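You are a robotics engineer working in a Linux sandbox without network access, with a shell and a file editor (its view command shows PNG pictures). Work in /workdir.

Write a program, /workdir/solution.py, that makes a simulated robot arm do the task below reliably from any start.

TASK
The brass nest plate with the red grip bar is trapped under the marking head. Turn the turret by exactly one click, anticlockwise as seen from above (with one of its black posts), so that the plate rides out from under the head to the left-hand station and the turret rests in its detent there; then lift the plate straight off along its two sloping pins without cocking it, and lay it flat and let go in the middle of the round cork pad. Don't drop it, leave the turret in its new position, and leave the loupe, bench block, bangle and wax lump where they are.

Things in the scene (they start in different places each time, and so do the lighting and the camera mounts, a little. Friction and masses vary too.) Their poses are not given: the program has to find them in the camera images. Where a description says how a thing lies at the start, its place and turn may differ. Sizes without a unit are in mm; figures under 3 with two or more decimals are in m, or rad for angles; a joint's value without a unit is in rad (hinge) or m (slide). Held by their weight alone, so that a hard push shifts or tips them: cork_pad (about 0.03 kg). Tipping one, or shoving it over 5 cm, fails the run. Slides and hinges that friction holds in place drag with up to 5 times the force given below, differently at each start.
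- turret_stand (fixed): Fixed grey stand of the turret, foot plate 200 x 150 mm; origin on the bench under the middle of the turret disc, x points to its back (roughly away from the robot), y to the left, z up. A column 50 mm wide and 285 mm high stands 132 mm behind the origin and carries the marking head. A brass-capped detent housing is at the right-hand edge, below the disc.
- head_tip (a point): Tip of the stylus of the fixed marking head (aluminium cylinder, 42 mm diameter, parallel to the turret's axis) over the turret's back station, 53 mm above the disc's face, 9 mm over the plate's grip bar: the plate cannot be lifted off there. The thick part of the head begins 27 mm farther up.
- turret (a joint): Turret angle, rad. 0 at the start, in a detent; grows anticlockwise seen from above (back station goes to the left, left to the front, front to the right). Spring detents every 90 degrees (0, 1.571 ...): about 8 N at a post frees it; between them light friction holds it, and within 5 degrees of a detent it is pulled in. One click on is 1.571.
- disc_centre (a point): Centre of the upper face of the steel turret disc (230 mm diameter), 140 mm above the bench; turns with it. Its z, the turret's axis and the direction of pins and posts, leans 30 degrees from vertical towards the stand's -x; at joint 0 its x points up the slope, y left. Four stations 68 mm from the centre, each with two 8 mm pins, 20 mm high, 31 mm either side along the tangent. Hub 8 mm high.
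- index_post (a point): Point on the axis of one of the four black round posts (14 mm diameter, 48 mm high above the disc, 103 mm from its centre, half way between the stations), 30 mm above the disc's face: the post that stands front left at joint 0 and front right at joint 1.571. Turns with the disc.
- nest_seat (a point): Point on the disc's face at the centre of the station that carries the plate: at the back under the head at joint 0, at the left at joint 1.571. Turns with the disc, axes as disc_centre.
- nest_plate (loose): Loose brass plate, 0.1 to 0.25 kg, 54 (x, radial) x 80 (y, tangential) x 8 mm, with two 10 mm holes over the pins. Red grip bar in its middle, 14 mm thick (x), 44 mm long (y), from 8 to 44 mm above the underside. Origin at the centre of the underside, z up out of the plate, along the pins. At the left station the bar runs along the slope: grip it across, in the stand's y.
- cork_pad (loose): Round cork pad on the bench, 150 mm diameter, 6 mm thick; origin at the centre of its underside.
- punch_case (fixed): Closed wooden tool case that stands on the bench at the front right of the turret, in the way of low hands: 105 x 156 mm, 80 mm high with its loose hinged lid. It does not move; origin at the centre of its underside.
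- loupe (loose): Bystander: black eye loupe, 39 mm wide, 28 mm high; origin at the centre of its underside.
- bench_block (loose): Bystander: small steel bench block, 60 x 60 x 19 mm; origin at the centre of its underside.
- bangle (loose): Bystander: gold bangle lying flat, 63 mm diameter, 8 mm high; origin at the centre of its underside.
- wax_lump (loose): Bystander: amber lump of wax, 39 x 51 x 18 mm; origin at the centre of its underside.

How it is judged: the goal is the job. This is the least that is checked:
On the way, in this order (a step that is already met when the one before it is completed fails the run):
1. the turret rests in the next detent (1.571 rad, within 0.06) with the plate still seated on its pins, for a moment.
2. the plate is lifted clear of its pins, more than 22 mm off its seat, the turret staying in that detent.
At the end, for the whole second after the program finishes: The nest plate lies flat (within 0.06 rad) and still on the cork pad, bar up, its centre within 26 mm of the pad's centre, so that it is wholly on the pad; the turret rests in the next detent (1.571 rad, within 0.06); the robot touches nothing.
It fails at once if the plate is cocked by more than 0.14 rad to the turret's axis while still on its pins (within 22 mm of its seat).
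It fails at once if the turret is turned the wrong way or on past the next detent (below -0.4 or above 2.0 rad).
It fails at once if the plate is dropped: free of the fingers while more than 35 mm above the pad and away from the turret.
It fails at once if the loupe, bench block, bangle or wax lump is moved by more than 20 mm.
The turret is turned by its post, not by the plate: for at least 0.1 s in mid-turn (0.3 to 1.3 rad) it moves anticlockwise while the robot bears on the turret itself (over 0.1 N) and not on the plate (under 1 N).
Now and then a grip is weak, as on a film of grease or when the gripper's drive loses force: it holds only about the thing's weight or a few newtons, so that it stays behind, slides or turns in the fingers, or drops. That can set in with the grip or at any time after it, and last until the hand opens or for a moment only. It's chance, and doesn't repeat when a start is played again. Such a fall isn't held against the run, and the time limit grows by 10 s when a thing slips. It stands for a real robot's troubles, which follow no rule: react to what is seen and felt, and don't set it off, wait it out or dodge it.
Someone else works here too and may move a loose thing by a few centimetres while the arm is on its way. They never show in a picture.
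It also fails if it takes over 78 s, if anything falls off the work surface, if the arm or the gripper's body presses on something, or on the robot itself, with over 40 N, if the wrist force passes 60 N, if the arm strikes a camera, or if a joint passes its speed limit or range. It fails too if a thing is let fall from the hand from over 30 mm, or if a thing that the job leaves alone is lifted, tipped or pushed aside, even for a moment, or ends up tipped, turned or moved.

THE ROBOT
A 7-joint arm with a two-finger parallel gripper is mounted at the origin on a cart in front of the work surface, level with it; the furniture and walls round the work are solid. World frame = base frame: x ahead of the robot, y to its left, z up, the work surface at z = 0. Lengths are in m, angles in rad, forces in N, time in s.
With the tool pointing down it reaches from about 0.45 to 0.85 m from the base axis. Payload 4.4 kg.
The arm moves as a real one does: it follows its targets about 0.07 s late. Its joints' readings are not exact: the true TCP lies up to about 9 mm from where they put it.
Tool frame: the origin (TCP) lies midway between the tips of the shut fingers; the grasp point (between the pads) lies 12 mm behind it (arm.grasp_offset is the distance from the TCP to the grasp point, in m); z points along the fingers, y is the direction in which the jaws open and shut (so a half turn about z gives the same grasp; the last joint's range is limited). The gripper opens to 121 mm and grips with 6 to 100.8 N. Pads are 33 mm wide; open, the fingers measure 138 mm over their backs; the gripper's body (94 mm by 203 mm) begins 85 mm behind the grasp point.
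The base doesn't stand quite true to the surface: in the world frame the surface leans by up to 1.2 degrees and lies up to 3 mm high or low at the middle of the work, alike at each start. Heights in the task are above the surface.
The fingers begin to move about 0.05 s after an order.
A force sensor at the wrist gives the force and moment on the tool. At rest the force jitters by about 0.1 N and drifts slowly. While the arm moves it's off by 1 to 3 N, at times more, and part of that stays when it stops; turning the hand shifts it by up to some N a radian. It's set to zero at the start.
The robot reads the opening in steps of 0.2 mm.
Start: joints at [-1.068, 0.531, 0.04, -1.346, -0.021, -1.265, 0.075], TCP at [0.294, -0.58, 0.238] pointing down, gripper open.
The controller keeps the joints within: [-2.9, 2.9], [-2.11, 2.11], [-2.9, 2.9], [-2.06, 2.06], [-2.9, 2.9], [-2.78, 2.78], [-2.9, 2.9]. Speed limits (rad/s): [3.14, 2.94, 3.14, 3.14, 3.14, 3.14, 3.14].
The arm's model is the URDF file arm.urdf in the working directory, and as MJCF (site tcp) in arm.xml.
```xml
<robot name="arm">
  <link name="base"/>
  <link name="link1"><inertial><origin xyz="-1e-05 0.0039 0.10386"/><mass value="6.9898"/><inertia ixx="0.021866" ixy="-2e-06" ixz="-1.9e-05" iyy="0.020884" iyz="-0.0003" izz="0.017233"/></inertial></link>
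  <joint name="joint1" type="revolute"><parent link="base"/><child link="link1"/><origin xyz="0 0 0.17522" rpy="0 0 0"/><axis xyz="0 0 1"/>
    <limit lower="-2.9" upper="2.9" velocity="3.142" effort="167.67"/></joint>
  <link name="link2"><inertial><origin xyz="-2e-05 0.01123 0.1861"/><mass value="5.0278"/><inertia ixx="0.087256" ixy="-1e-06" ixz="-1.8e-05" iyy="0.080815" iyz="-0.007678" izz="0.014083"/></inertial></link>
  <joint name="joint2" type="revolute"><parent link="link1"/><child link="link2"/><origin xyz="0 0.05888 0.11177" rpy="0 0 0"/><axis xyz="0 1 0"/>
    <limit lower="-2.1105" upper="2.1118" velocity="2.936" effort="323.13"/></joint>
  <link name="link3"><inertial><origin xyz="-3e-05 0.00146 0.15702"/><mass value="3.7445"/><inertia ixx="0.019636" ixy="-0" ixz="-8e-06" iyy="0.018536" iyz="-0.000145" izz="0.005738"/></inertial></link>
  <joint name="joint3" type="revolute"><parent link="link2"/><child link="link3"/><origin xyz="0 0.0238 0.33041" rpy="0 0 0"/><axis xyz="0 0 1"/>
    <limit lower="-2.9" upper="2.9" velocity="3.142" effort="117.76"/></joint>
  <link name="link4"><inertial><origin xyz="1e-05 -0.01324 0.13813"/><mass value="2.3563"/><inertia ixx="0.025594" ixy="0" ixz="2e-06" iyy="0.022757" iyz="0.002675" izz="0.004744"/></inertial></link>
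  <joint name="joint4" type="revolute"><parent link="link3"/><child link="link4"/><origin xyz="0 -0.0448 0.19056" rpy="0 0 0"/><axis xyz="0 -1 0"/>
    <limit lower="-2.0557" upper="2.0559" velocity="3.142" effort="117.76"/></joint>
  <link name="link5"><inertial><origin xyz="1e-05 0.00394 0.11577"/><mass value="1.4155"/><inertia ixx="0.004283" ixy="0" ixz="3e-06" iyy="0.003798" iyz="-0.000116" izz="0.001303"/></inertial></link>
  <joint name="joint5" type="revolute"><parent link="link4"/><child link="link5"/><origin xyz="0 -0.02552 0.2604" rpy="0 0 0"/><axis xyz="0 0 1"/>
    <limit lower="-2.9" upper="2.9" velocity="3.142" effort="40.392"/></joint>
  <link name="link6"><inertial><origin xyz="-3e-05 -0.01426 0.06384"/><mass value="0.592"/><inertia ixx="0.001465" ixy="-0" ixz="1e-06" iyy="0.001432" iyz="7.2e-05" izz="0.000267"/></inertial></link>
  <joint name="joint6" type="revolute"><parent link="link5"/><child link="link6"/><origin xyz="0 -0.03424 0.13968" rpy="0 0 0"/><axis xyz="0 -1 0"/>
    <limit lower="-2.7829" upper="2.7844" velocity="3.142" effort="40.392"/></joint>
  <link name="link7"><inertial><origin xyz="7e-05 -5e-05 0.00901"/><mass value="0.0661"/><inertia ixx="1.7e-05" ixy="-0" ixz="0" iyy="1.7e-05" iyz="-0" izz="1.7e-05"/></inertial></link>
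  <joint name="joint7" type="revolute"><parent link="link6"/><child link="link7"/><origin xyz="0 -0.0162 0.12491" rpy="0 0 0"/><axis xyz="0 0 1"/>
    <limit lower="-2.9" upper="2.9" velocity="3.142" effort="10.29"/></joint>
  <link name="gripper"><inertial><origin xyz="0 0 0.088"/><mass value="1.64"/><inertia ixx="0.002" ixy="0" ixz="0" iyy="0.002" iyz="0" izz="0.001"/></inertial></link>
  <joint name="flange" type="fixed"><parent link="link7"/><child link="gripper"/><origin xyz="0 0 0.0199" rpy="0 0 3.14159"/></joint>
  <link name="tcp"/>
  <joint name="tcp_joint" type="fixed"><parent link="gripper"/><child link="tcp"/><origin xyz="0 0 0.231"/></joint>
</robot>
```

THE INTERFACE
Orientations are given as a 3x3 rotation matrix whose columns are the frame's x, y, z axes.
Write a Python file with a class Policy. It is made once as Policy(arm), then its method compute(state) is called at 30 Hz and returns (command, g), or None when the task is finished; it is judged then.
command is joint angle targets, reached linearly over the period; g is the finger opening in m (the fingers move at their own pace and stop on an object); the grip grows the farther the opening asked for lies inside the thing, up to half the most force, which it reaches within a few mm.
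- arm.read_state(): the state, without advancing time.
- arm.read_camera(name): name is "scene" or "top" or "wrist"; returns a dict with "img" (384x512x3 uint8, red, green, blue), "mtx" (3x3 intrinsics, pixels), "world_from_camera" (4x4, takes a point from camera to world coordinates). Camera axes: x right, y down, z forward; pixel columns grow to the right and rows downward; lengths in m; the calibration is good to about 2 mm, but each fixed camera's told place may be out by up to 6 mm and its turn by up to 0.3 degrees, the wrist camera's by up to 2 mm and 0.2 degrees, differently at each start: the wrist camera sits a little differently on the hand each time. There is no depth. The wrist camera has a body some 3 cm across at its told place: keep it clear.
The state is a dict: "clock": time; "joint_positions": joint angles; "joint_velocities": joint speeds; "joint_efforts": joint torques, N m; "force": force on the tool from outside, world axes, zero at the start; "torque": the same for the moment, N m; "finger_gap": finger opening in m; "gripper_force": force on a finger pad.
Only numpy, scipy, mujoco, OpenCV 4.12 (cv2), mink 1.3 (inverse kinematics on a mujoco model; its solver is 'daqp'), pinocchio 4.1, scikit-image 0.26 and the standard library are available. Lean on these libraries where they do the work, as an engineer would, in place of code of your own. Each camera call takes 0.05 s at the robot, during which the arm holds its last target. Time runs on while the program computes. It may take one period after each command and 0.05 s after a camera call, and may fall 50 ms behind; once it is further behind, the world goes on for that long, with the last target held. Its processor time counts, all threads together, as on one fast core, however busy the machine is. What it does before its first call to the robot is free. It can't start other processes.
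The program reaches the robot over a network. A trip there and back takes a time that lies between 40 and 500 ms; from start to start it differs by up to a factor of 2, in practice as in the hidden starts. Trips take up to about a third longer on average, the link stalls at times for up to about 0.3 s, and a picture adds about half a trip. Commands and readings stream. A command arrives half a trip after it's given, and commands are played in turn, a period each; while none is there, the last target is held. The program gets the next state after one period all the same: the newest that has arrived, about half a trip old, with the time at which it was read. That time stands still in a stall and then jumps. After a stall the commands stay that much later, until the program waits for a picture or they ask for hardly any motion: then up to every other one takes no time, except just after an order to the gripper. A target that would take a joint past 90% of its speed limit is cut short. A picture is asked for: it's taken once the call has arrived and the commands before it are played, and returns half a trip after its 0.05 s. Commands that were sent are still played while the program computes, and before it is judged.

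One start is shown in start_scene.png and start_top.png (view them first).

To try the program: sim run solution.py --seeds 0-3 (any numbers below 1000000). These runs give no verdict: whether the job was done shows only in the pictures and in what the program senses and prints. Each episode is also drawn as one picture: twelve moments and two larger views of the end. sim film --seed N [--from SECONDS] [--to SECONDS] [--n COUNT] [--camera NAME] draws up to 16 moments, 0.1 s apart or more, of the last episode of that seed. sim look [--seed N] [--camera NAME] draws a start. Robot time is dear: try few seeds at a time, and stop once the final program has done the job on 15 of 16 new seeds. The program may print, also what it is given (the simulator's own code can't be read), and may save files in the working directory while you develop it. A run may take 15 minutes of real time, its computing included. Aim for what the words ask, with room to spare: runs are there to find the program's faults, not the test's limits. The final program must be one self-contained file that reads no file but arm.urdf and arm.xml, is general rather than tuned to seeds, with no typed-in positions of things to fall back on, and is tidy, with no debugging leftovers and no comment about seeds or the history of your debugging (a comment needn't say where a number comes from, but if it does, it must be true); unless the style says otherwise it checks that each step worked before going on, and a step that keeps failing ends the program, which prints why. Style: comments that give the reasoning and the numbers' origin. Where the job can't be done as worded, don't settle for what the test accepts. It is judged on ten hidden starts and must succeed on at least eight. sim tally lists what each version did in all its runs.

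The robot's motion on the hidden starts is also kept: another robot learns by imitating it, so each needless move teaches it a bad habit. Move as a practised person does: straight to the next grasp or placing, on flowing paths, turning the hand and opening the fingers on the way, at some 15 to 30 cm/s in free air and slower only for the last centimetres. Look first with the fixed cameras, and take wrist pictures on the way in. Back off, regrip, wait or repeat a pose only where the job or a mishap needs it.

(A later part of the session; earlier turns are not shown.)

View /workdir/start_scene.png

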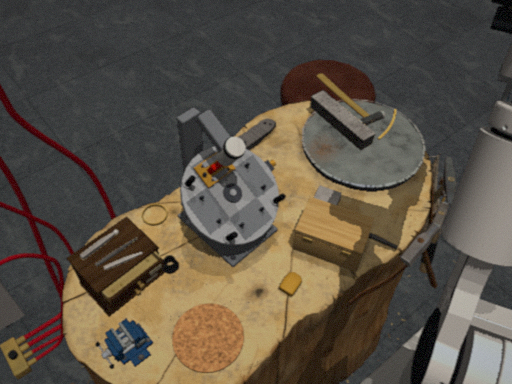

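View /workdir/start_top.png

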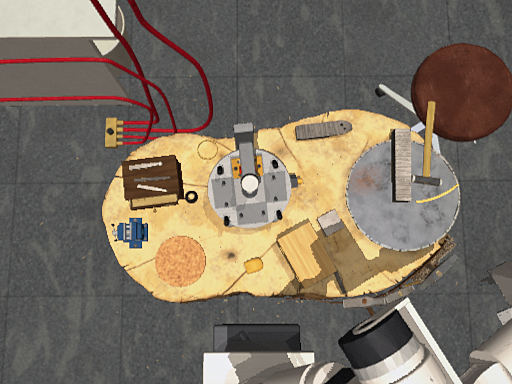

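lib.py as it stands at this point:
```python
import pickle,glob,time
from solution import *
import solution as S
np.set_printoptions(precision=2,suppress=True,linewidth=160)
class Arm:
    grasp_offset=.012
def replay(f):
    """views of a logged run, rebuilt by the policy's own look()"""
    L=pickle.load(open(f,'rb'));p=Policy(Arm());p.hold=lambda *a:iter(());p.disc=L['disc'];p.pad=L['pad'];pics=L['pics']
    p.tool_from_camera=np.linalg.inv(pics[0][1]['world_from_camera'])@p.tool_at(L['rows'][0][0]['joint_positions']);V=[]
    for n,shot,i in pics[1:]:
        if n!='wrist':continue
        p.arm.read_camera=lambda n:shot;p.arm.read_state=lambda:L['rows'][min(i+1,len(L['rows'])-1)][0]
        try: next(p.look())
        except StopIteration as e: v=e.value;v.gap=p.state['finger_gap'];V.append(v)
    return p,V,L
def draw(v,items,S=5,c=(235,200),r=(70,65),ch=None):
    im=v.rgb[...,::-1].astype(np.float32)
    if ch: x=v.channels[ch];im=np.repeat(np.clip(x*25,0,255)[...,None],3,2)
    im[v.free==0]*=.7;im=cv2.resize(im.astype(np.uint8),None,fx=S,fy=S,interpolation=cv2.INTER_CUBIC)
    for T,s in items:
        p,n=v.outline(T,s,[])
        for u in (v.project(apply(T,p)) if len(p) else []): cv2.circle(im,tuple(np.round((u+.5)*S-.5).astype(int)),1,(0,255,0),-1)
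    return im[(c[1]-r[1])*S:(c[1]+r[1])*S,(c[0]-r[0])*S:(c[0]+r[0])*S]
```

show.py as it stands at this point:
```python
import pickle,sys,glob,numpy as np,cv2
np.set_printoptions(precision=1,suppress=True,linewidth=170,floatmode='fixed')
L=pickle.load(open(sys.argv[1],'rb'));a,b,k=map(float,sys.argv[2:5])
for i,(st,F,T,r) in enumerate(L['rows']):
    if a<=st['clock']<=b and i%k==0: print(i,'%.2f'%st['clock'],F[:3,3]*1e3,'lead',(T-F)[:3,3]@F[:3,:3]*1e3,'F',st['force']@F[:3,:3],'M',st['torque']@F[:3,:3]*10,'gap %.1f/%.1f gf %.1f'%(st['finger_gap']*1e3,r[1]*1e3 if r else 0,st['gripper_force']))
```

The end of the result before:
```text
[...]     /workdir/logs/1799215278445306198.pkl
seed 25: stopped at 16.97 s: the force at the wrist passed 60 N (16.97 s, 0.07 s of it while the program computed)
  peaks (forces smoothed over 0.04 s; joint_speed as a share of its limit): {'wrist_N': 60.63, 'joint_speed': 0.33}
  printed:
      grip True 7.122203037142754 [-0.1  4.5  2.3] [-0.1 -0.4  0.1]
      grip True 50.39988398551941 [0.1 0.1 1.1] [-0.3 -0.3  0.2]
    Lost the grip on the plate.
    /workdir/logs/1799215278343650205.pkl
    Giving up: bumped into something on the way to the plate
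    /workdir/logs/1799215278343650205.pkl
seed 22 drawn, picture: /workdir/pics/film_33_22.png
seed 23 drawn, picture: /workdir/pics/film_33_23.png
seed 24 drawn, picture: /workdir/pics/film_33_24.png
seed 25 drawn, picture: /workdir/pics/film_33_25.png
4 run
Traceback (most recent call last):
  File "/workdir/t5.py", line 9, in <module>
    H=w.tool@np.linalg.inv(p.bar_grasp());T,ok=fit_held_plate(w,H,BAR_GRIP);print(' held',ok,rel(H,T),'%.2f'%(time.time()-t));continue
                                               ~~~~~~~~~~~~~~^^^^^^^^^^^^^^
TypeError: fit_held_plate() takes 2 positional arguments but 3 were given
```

```bash
cd /workdir; cat > t6.py <<'E'
from lib import *
import sys
rows=[]
for f in sys.argv[1:]:
    p,V,L=replay(f);p.turret_angle(V[1]);r=[];print(f,'disc',p.disc[:3,3],'pad',p.pad[:3,3])
    for w in V[2:8]:
        if w.gap<.02: T,a=fit_held_plate(w,w.tool@np.linalg.inv(p.bar_grasp()))
        else: T,a=find_fallen_plate(w,(p.pad@up(.003),p.disc@up(.005)))
        print('  ',a,None if T is None else (T[:3,3],T[:3,2],'x',T[:3,0]),'tool',w.tool[:3,3])
        r.append(draw(w,[] if T is None else [(T,[BAR,PLATE])],1,(256,135),(256,135)))
    r+=[r[0]*0]*(6-len(r));rows.append(np.vstack(r))
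cv2.imwrite('v.png',np.hstack(rows))
E
python3 t6.py logs/17992152781*.pkl logs/17992152782*.pkl logs/17992152784*.pkl logs/17992152783*.pkl; python3 show.py logs/1799215278343650205.pkl 15.5 17 3
```

View /workdir/v.png

View /workdir/pics/film_33_25.png

```text
logs/1799215278174929494.pkl disc [0.59 0.04 0.14] pad [0.41 0.21 0.  ]
   0.0 None tool [0.52 0.11 0.22]
   0.9014084507042254 (array([0.48, 0.22, 0.03]), array([-0.93, -0.  , -0.36]), 'x', array([ 0.36,  0.03, -0.93])) tool [0.41 0.21 0.22]
logs/1799215278262906827.pkl disc [0.59 0.05 0.15] pad [0.43 0.23 0.01]
   1.0 (array([0.58, 0.13, 0.15]), array([-0.07,  0.14,  0.99]), 'x', array([ 0.26,  0.96, -0.12])) tool [0.55 0.14 0.22]
   0.5555555555555556 (array([0.62, 0.14, 0.02]), array([-0.18, -0.91, -0.37]), 'x', array([ 0.2 ,  0.33, -0.92])) tool [0.56 0.14 0.21]
   False (array([0.41, 0.21, 0.06]), array([-0.,  0.,  1.]), 'x', array([ 0.45,  0.89, -0.  ])) tool [0.41 0.21 0.08]
   0.9827586206896551 (array([0.43, 0.24, 0.02]), array([ 0.01, -0.01,  1.  ]), 'x', array([0.51, 0.86, 0.01])) tool [0.41 0.23 0.08]
   0.9887640449438202 (array([0.43, 0.24, 0.01]), array([ 0.02, -0.01,  1.  ]), 'x', array([0.51, 0.86, 0.  ])) tool [0.4  0.24 0.13]
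   1.0 (array([0.43, 0.24, 0.02]), array([ 0.  , -0.01,  1.  ]), 'x', array([0.51, 0.86, 0.01])) tool [0.43 0.24 0.08]
logs/1799215278445306198.pkl disc [ 0.64 -0.01  0.14] pad [0.42 0.18 0.01]
   0.9655172413793104 (array([0.61, 0.06, 0.15]), array([-0.12,  0.14,  0.98]), 'x', array([ 0.07,  0.99, -0.13])) tool [0.58 0.06 0.22]
   0.6666666666666666 (array([0.62, 0.09, 0.02]), array([-0.05, -0.93, -0.36]), 'x', array([-0.01,  0.36, -0.93])) tool [0.59 0.07 0.21]
   False (array([0.46, 0.2 , 0.06]), array([0.01, 0.  , 1.  ]), 'x', array([ 0.06,  1.  , -0.  ])) tool [0.46 0.2  0.08]
   1.0 (array([0.43, 0.19, 0.02]), array([ 0.01, -0.03,  1.  ]), 'x', array([0.45, 0.89, 0.02])) tool [0.41 0.19 0.09]
logs/1799215278343650205.pkl disc [0.64 0.02 0.14] pad [0.4 0.2 0. ]
   0.0 None tool [0.59 0.09 0.22]
   1.0 (array([0.55, 0.2 , 0.01]), array([-0.01, -0.01,  1.  ]), 'x', array([-0.9 ,  0.45, -0.  ])) tool [0.4  0.2  0.22]
426 15.58 [417.3 206.2 223.9] lead [32.5 17.2  8.1] F [-1.9  0.4 -0.8] M [ 1.1 -0.5  0.2] gap 45.0/45.0 gf 0.0
429 15.68 [434.3 207.3 220.0] lead [32.1 19.0  6.1] F [ 0.0  0.7 -0.7] M [1.0 2.1 0.0] gap 45.0/45.0 gf 0.0
432 15.78 [451.0 208.4 215.1] lead [31.6 21.1  3.1] F [ 0.0 -0.1 -0.1] M [ 1.1  3.5 -0.0] gap 45.0/45.0 gf 0.0
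435 15.88 [470.0 209.5 210.6] lead [28.8 22.1  0.6] F [-0.4 -0.1 -0.3] M [1.1 4.6 0.1] gap 45.0/45.0 gf 0.0
438 15.97 [485.9 210.7 207.3] lead [28.4 24.8 -0.7] F [-0.5  0.5  0.6] M [ 1.1  5.7 -0.1] gap 45.0/45.0 gf 0.0
441 16.08 [504.6 212.3 203.5] lead [25.0 25.3 -0.7] F [-0.4 -0.2 -0.3] M [0.9 6.8 0.0] gap 45.0/45.0 gf 0.0
444 16.18 [521.9 213.7 200.0] lead [22.4 22.0  5.9] F [-0.1  0.2 -0.2] M [ 0.8  8.0 -0.1] gap 45.0/45.0 gf 0.0
447 16.28 [538.5 215.1 195.2] lead [21.3 12.5 19.9] F [ 0.3  0.1 -1.5] M [ 0.1  9.2 -0.1] gap 45.0/45.0 gf 0.0
450 16.38 [550.8 215.8 184.8] lead [22.4  2.9 31.9] F [ 0.6  0.1 -1.4] M [-0.5 10.1 -0.2] gap 45.0/45.0 gf 0.0
453 16.47 [554.4 215.4 171.0] lead [26.5 -0.3 39.1] F [ 0.1  0.4 -0.9] M [ 0.2  9.5 -0.1] gap 45.0/45.0 gf 0.0
456 16.58 [555.0 215.2 147.0] lead [25.2 -0.9 37.3] F [0.4 0.6 0.1] M [ 0.1  9.7 -0.2] gap 45.0/45.0 gf 0.0
459 16.68 [554.3 215.5 125.7] lead [23.4 -0.1 34.7] F [ 0.1 -0.5 -1.0] M [ 0.4  9.6 -0.1] gap 45.0/45.0 gf 0.0
462 16.77 [554.2 216.0 107.4] lead [18.3  0.2 27.6] F [ 0.1 -0.5 -0.4] M [ 0.4  9.9 -0.1] gap 45.0/45.0 gf 0.0
465 16.88 [551.3 213.5  90.2] lead [-0.2  0.2 -2.7] F [-24.2 -14.2 -35.0] M [ 18.5 -38.0   5.4] gap 45.0/0.0 gf 18.1
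```

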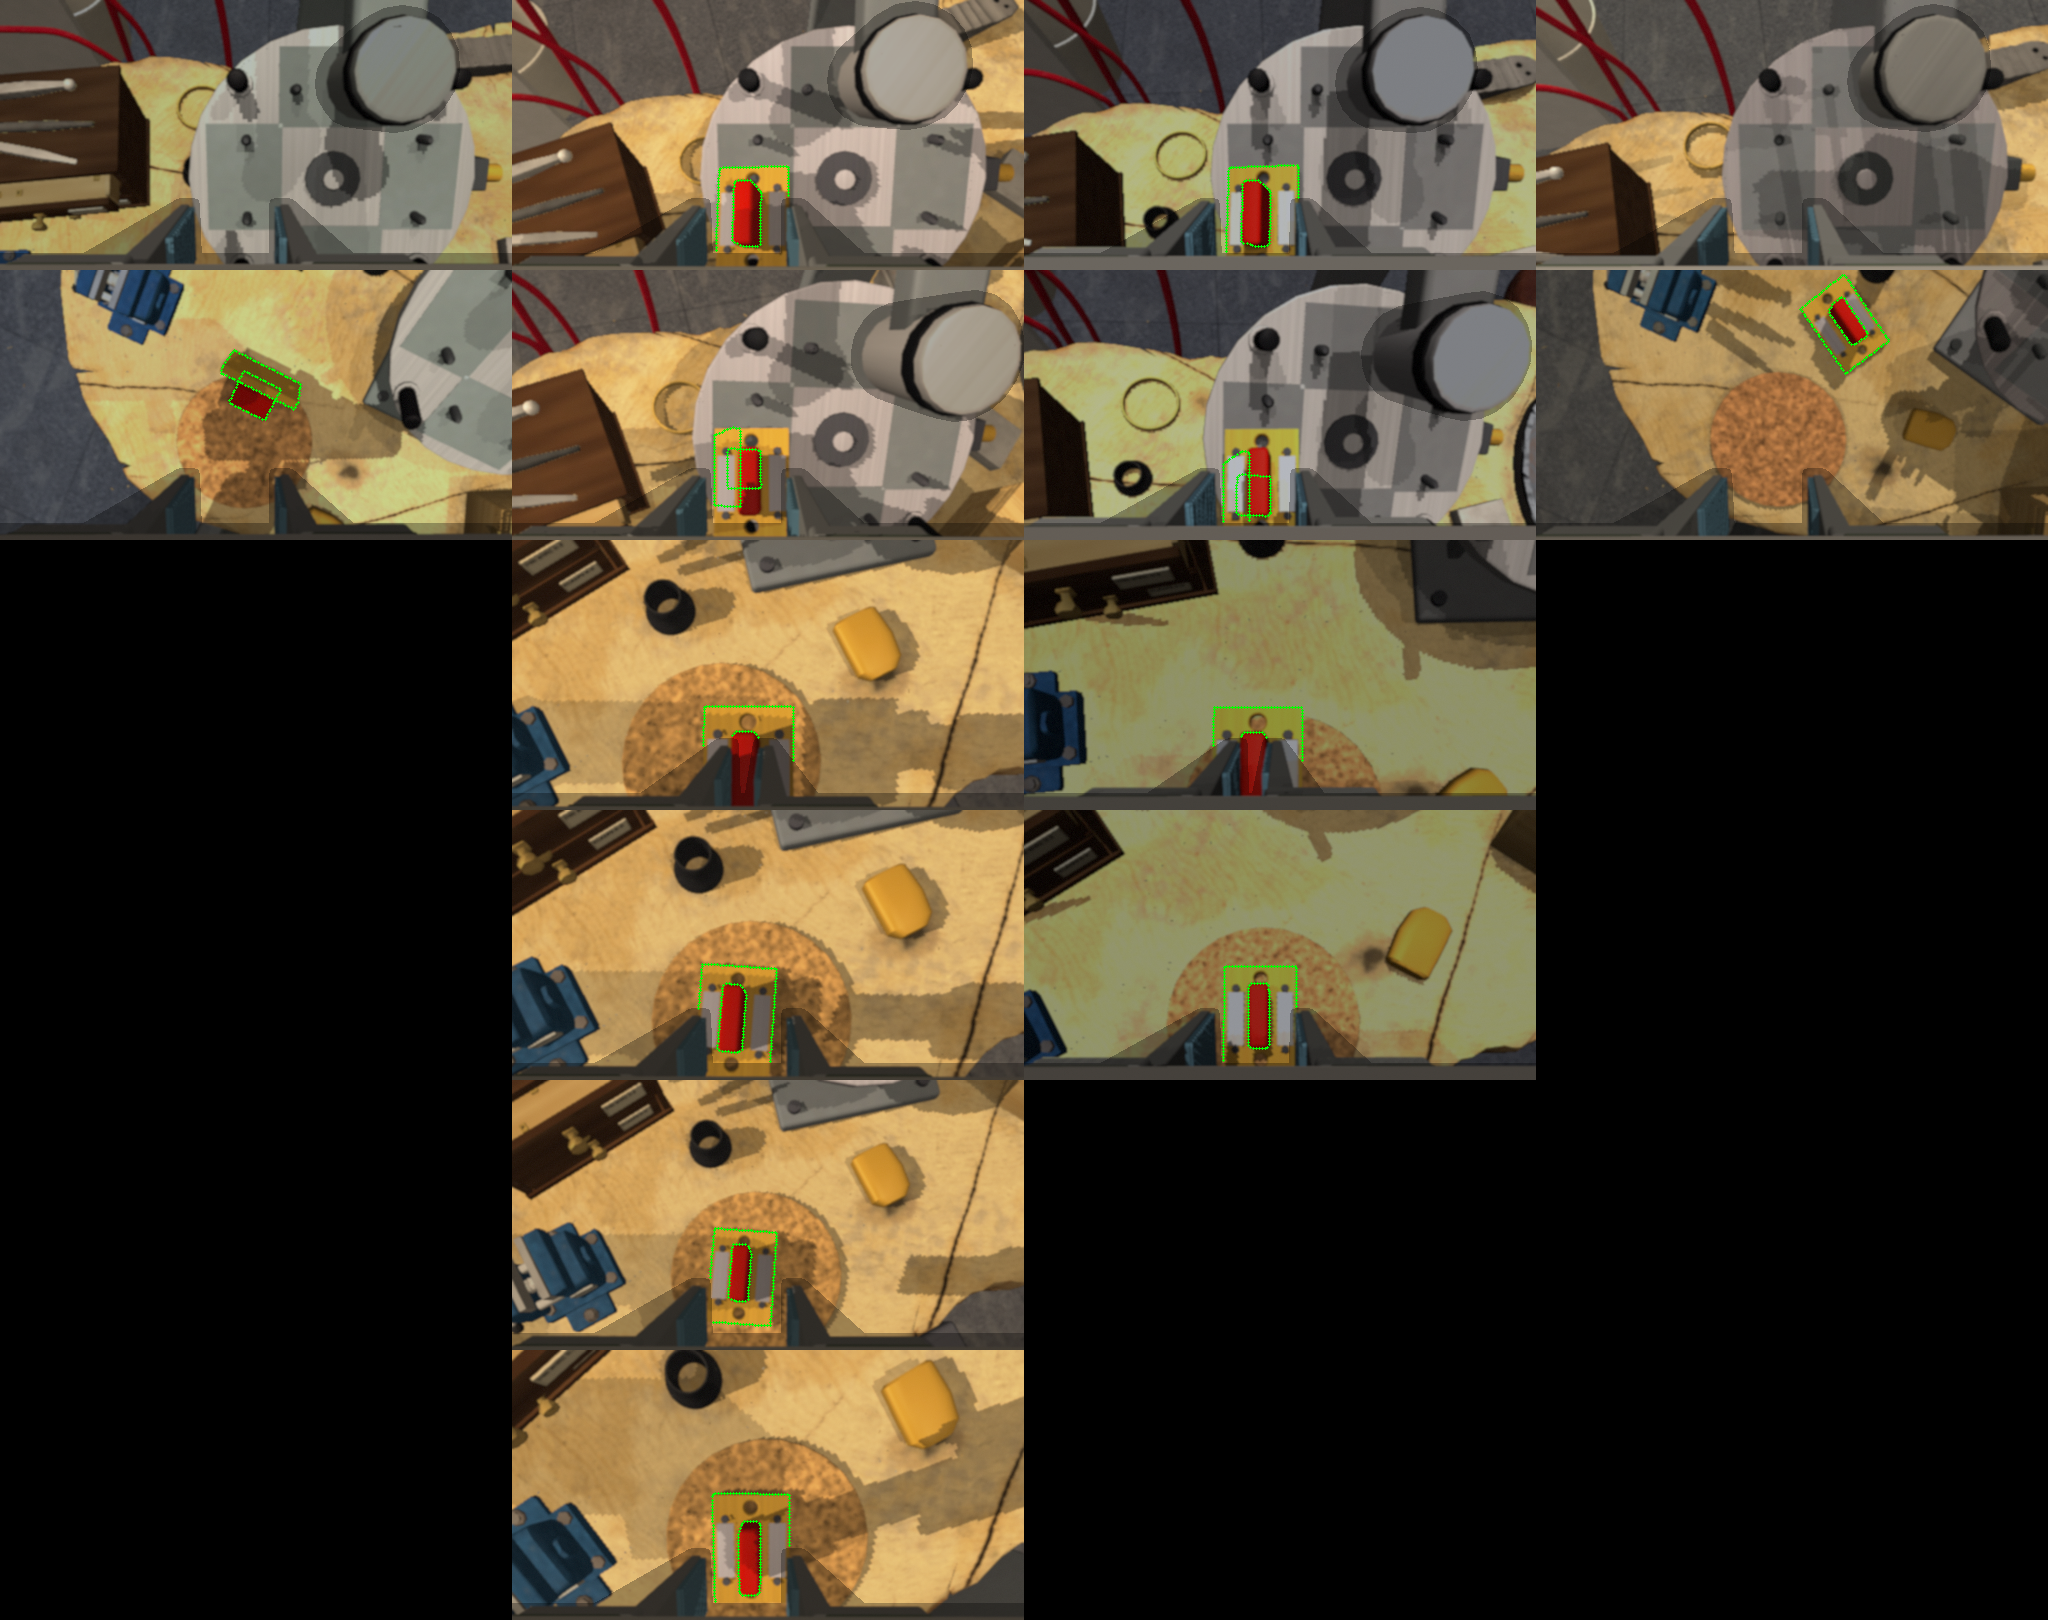

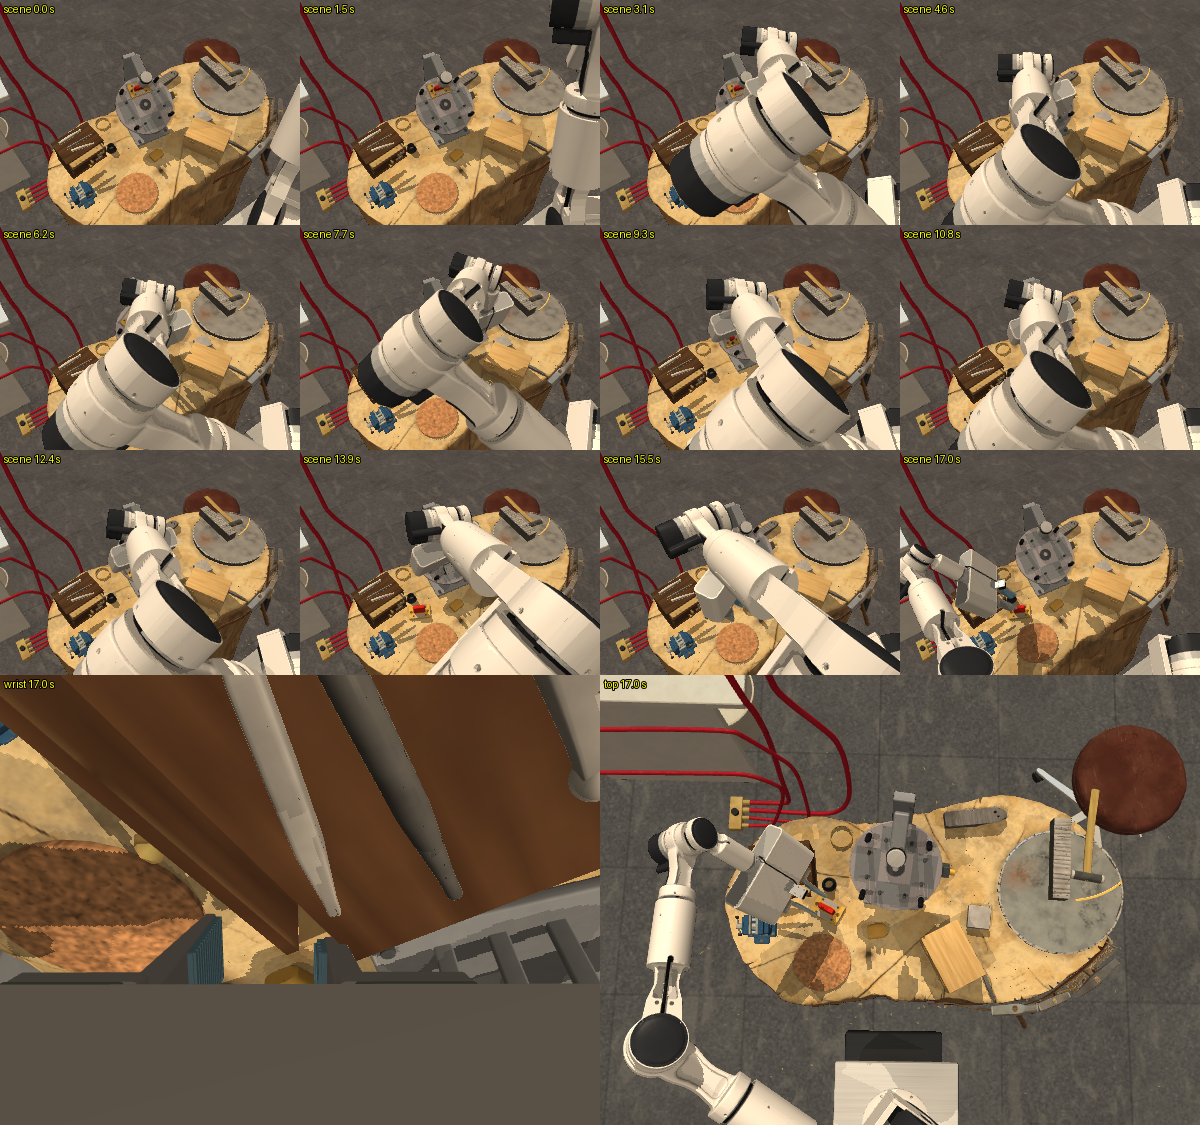

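```bash
cd /workdir; cat > t7.py <<'E'
from lib import *
rows=[]
for f in sorted(glob.glob('logs/*'))[6:]:
    p,V,L=replay(f)
    for w in V:
        if w.gap>.02: continue
        H=w.tool@np.linalg.inv(p.bar_grasp());T,a=w.fit(H,PLATE_MODEL,(0.001, 0.002, 0.002, 0.005, 0.005, 0.01));E=np.linalg.inv(H)@T
        o=[]
        for pt,n,ch in w.outlines(T,PLATE_MODEL):
            off,fl=w.edges(ch,w.project(apply(T,pt)),n,2);o.append('%s n%d fall %s off %.1f'%(ch,len(pt),np.percentile(fl,[10,50]),np.median(off)))
        print(f[-12:],'%.2f'%a,E[:3,3]*1e3,o)
        if a<.9: rows.append(np.vstack([draw(w,[(T,[BAR,PLATE])],3),draw(w,[],3,ch='brass')]))
cv2.imwrite('v.png',np.hstack(rows))
E
python3 t7.py
```

View /workdir/v.png

```text
11046940.pkl 1.00 [-0.29 -0.13  1.07] ['red n15 fall [3.04 3.17] off -0.8', 'brass n72 fall [1.14 1.26] off 0.0']
14081562.pkl 1.00 [-0.    0.22  1.32] ['red n13 fall [2.63 2.78] off -0.5', 'brass n72 fall [1.29 1.49] off 0.0']
26529991.pkl 0.93 [-0.08 -0.43  1.07] ['red n15 fall [1.81 2.  ] off -0.9', 'brass n72 fall [1.27 1.53] off 0.1']
10859761.pkl 1.00 [-0.17  4.07 -1.8 ] ['red n10 fall [2.83 2.93] off 0.3', 'brass n67 fall [1.35 1.46] off -0.1']
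21427711.pkl 1.00 [-0.06 -0.15  0.87] ['red n15 fall [2.64 2.77] off 0.0', 'brass n71 fall [1.17 1.34] off 0.0']
71647361.pkl 1.00 [ 0.    0.98 -1.51] ['red n14 fall [1.1  1.22] off -0.2', 'brass n70 fall [1.11 1.22] off 0.0']
71058489.pkl 1.00 [0.01 0.11 0.3 ] ['red n14 fall [2.64 2.67] off -0.2', 'brass n71 fall [1.19 1.34] off 0.0']
73849950.pkl 1.00 [-0.24 -0.16  1.76] ['red n14 fall [2.63 2.69] off -0.4', 'brass n71 fall [1.36 1.47] off 0.0']
43126618.pkl 1.00 [-0.04 -0.12  2.27] ['red n14 fall [1.77 1.88] off -0.1', 'brass n72 fall [1.03 1.21] off 0.0']
62906827.pkl 0.27 [ 0.18  3.1  -0.9 ] ['red n11 fall [2.   2.81] off -0.1', 'brass n67 fall [-0.01  0.05] off -0.4']
62906827.pkl 1.00 [-0.05  0.02 -2.07] ['red n15 fall [2.5  2.64] off -0.2', 'brass n71 fall [0.82 1.16] off -0.0']
45306198.pkl 0.29 [-0.17  3.28 -1.11] ['red n11 fall [2.03 3.2 ] off -0.1', 'brass n69 fall [-0.01  0.15] off -0.9']
```

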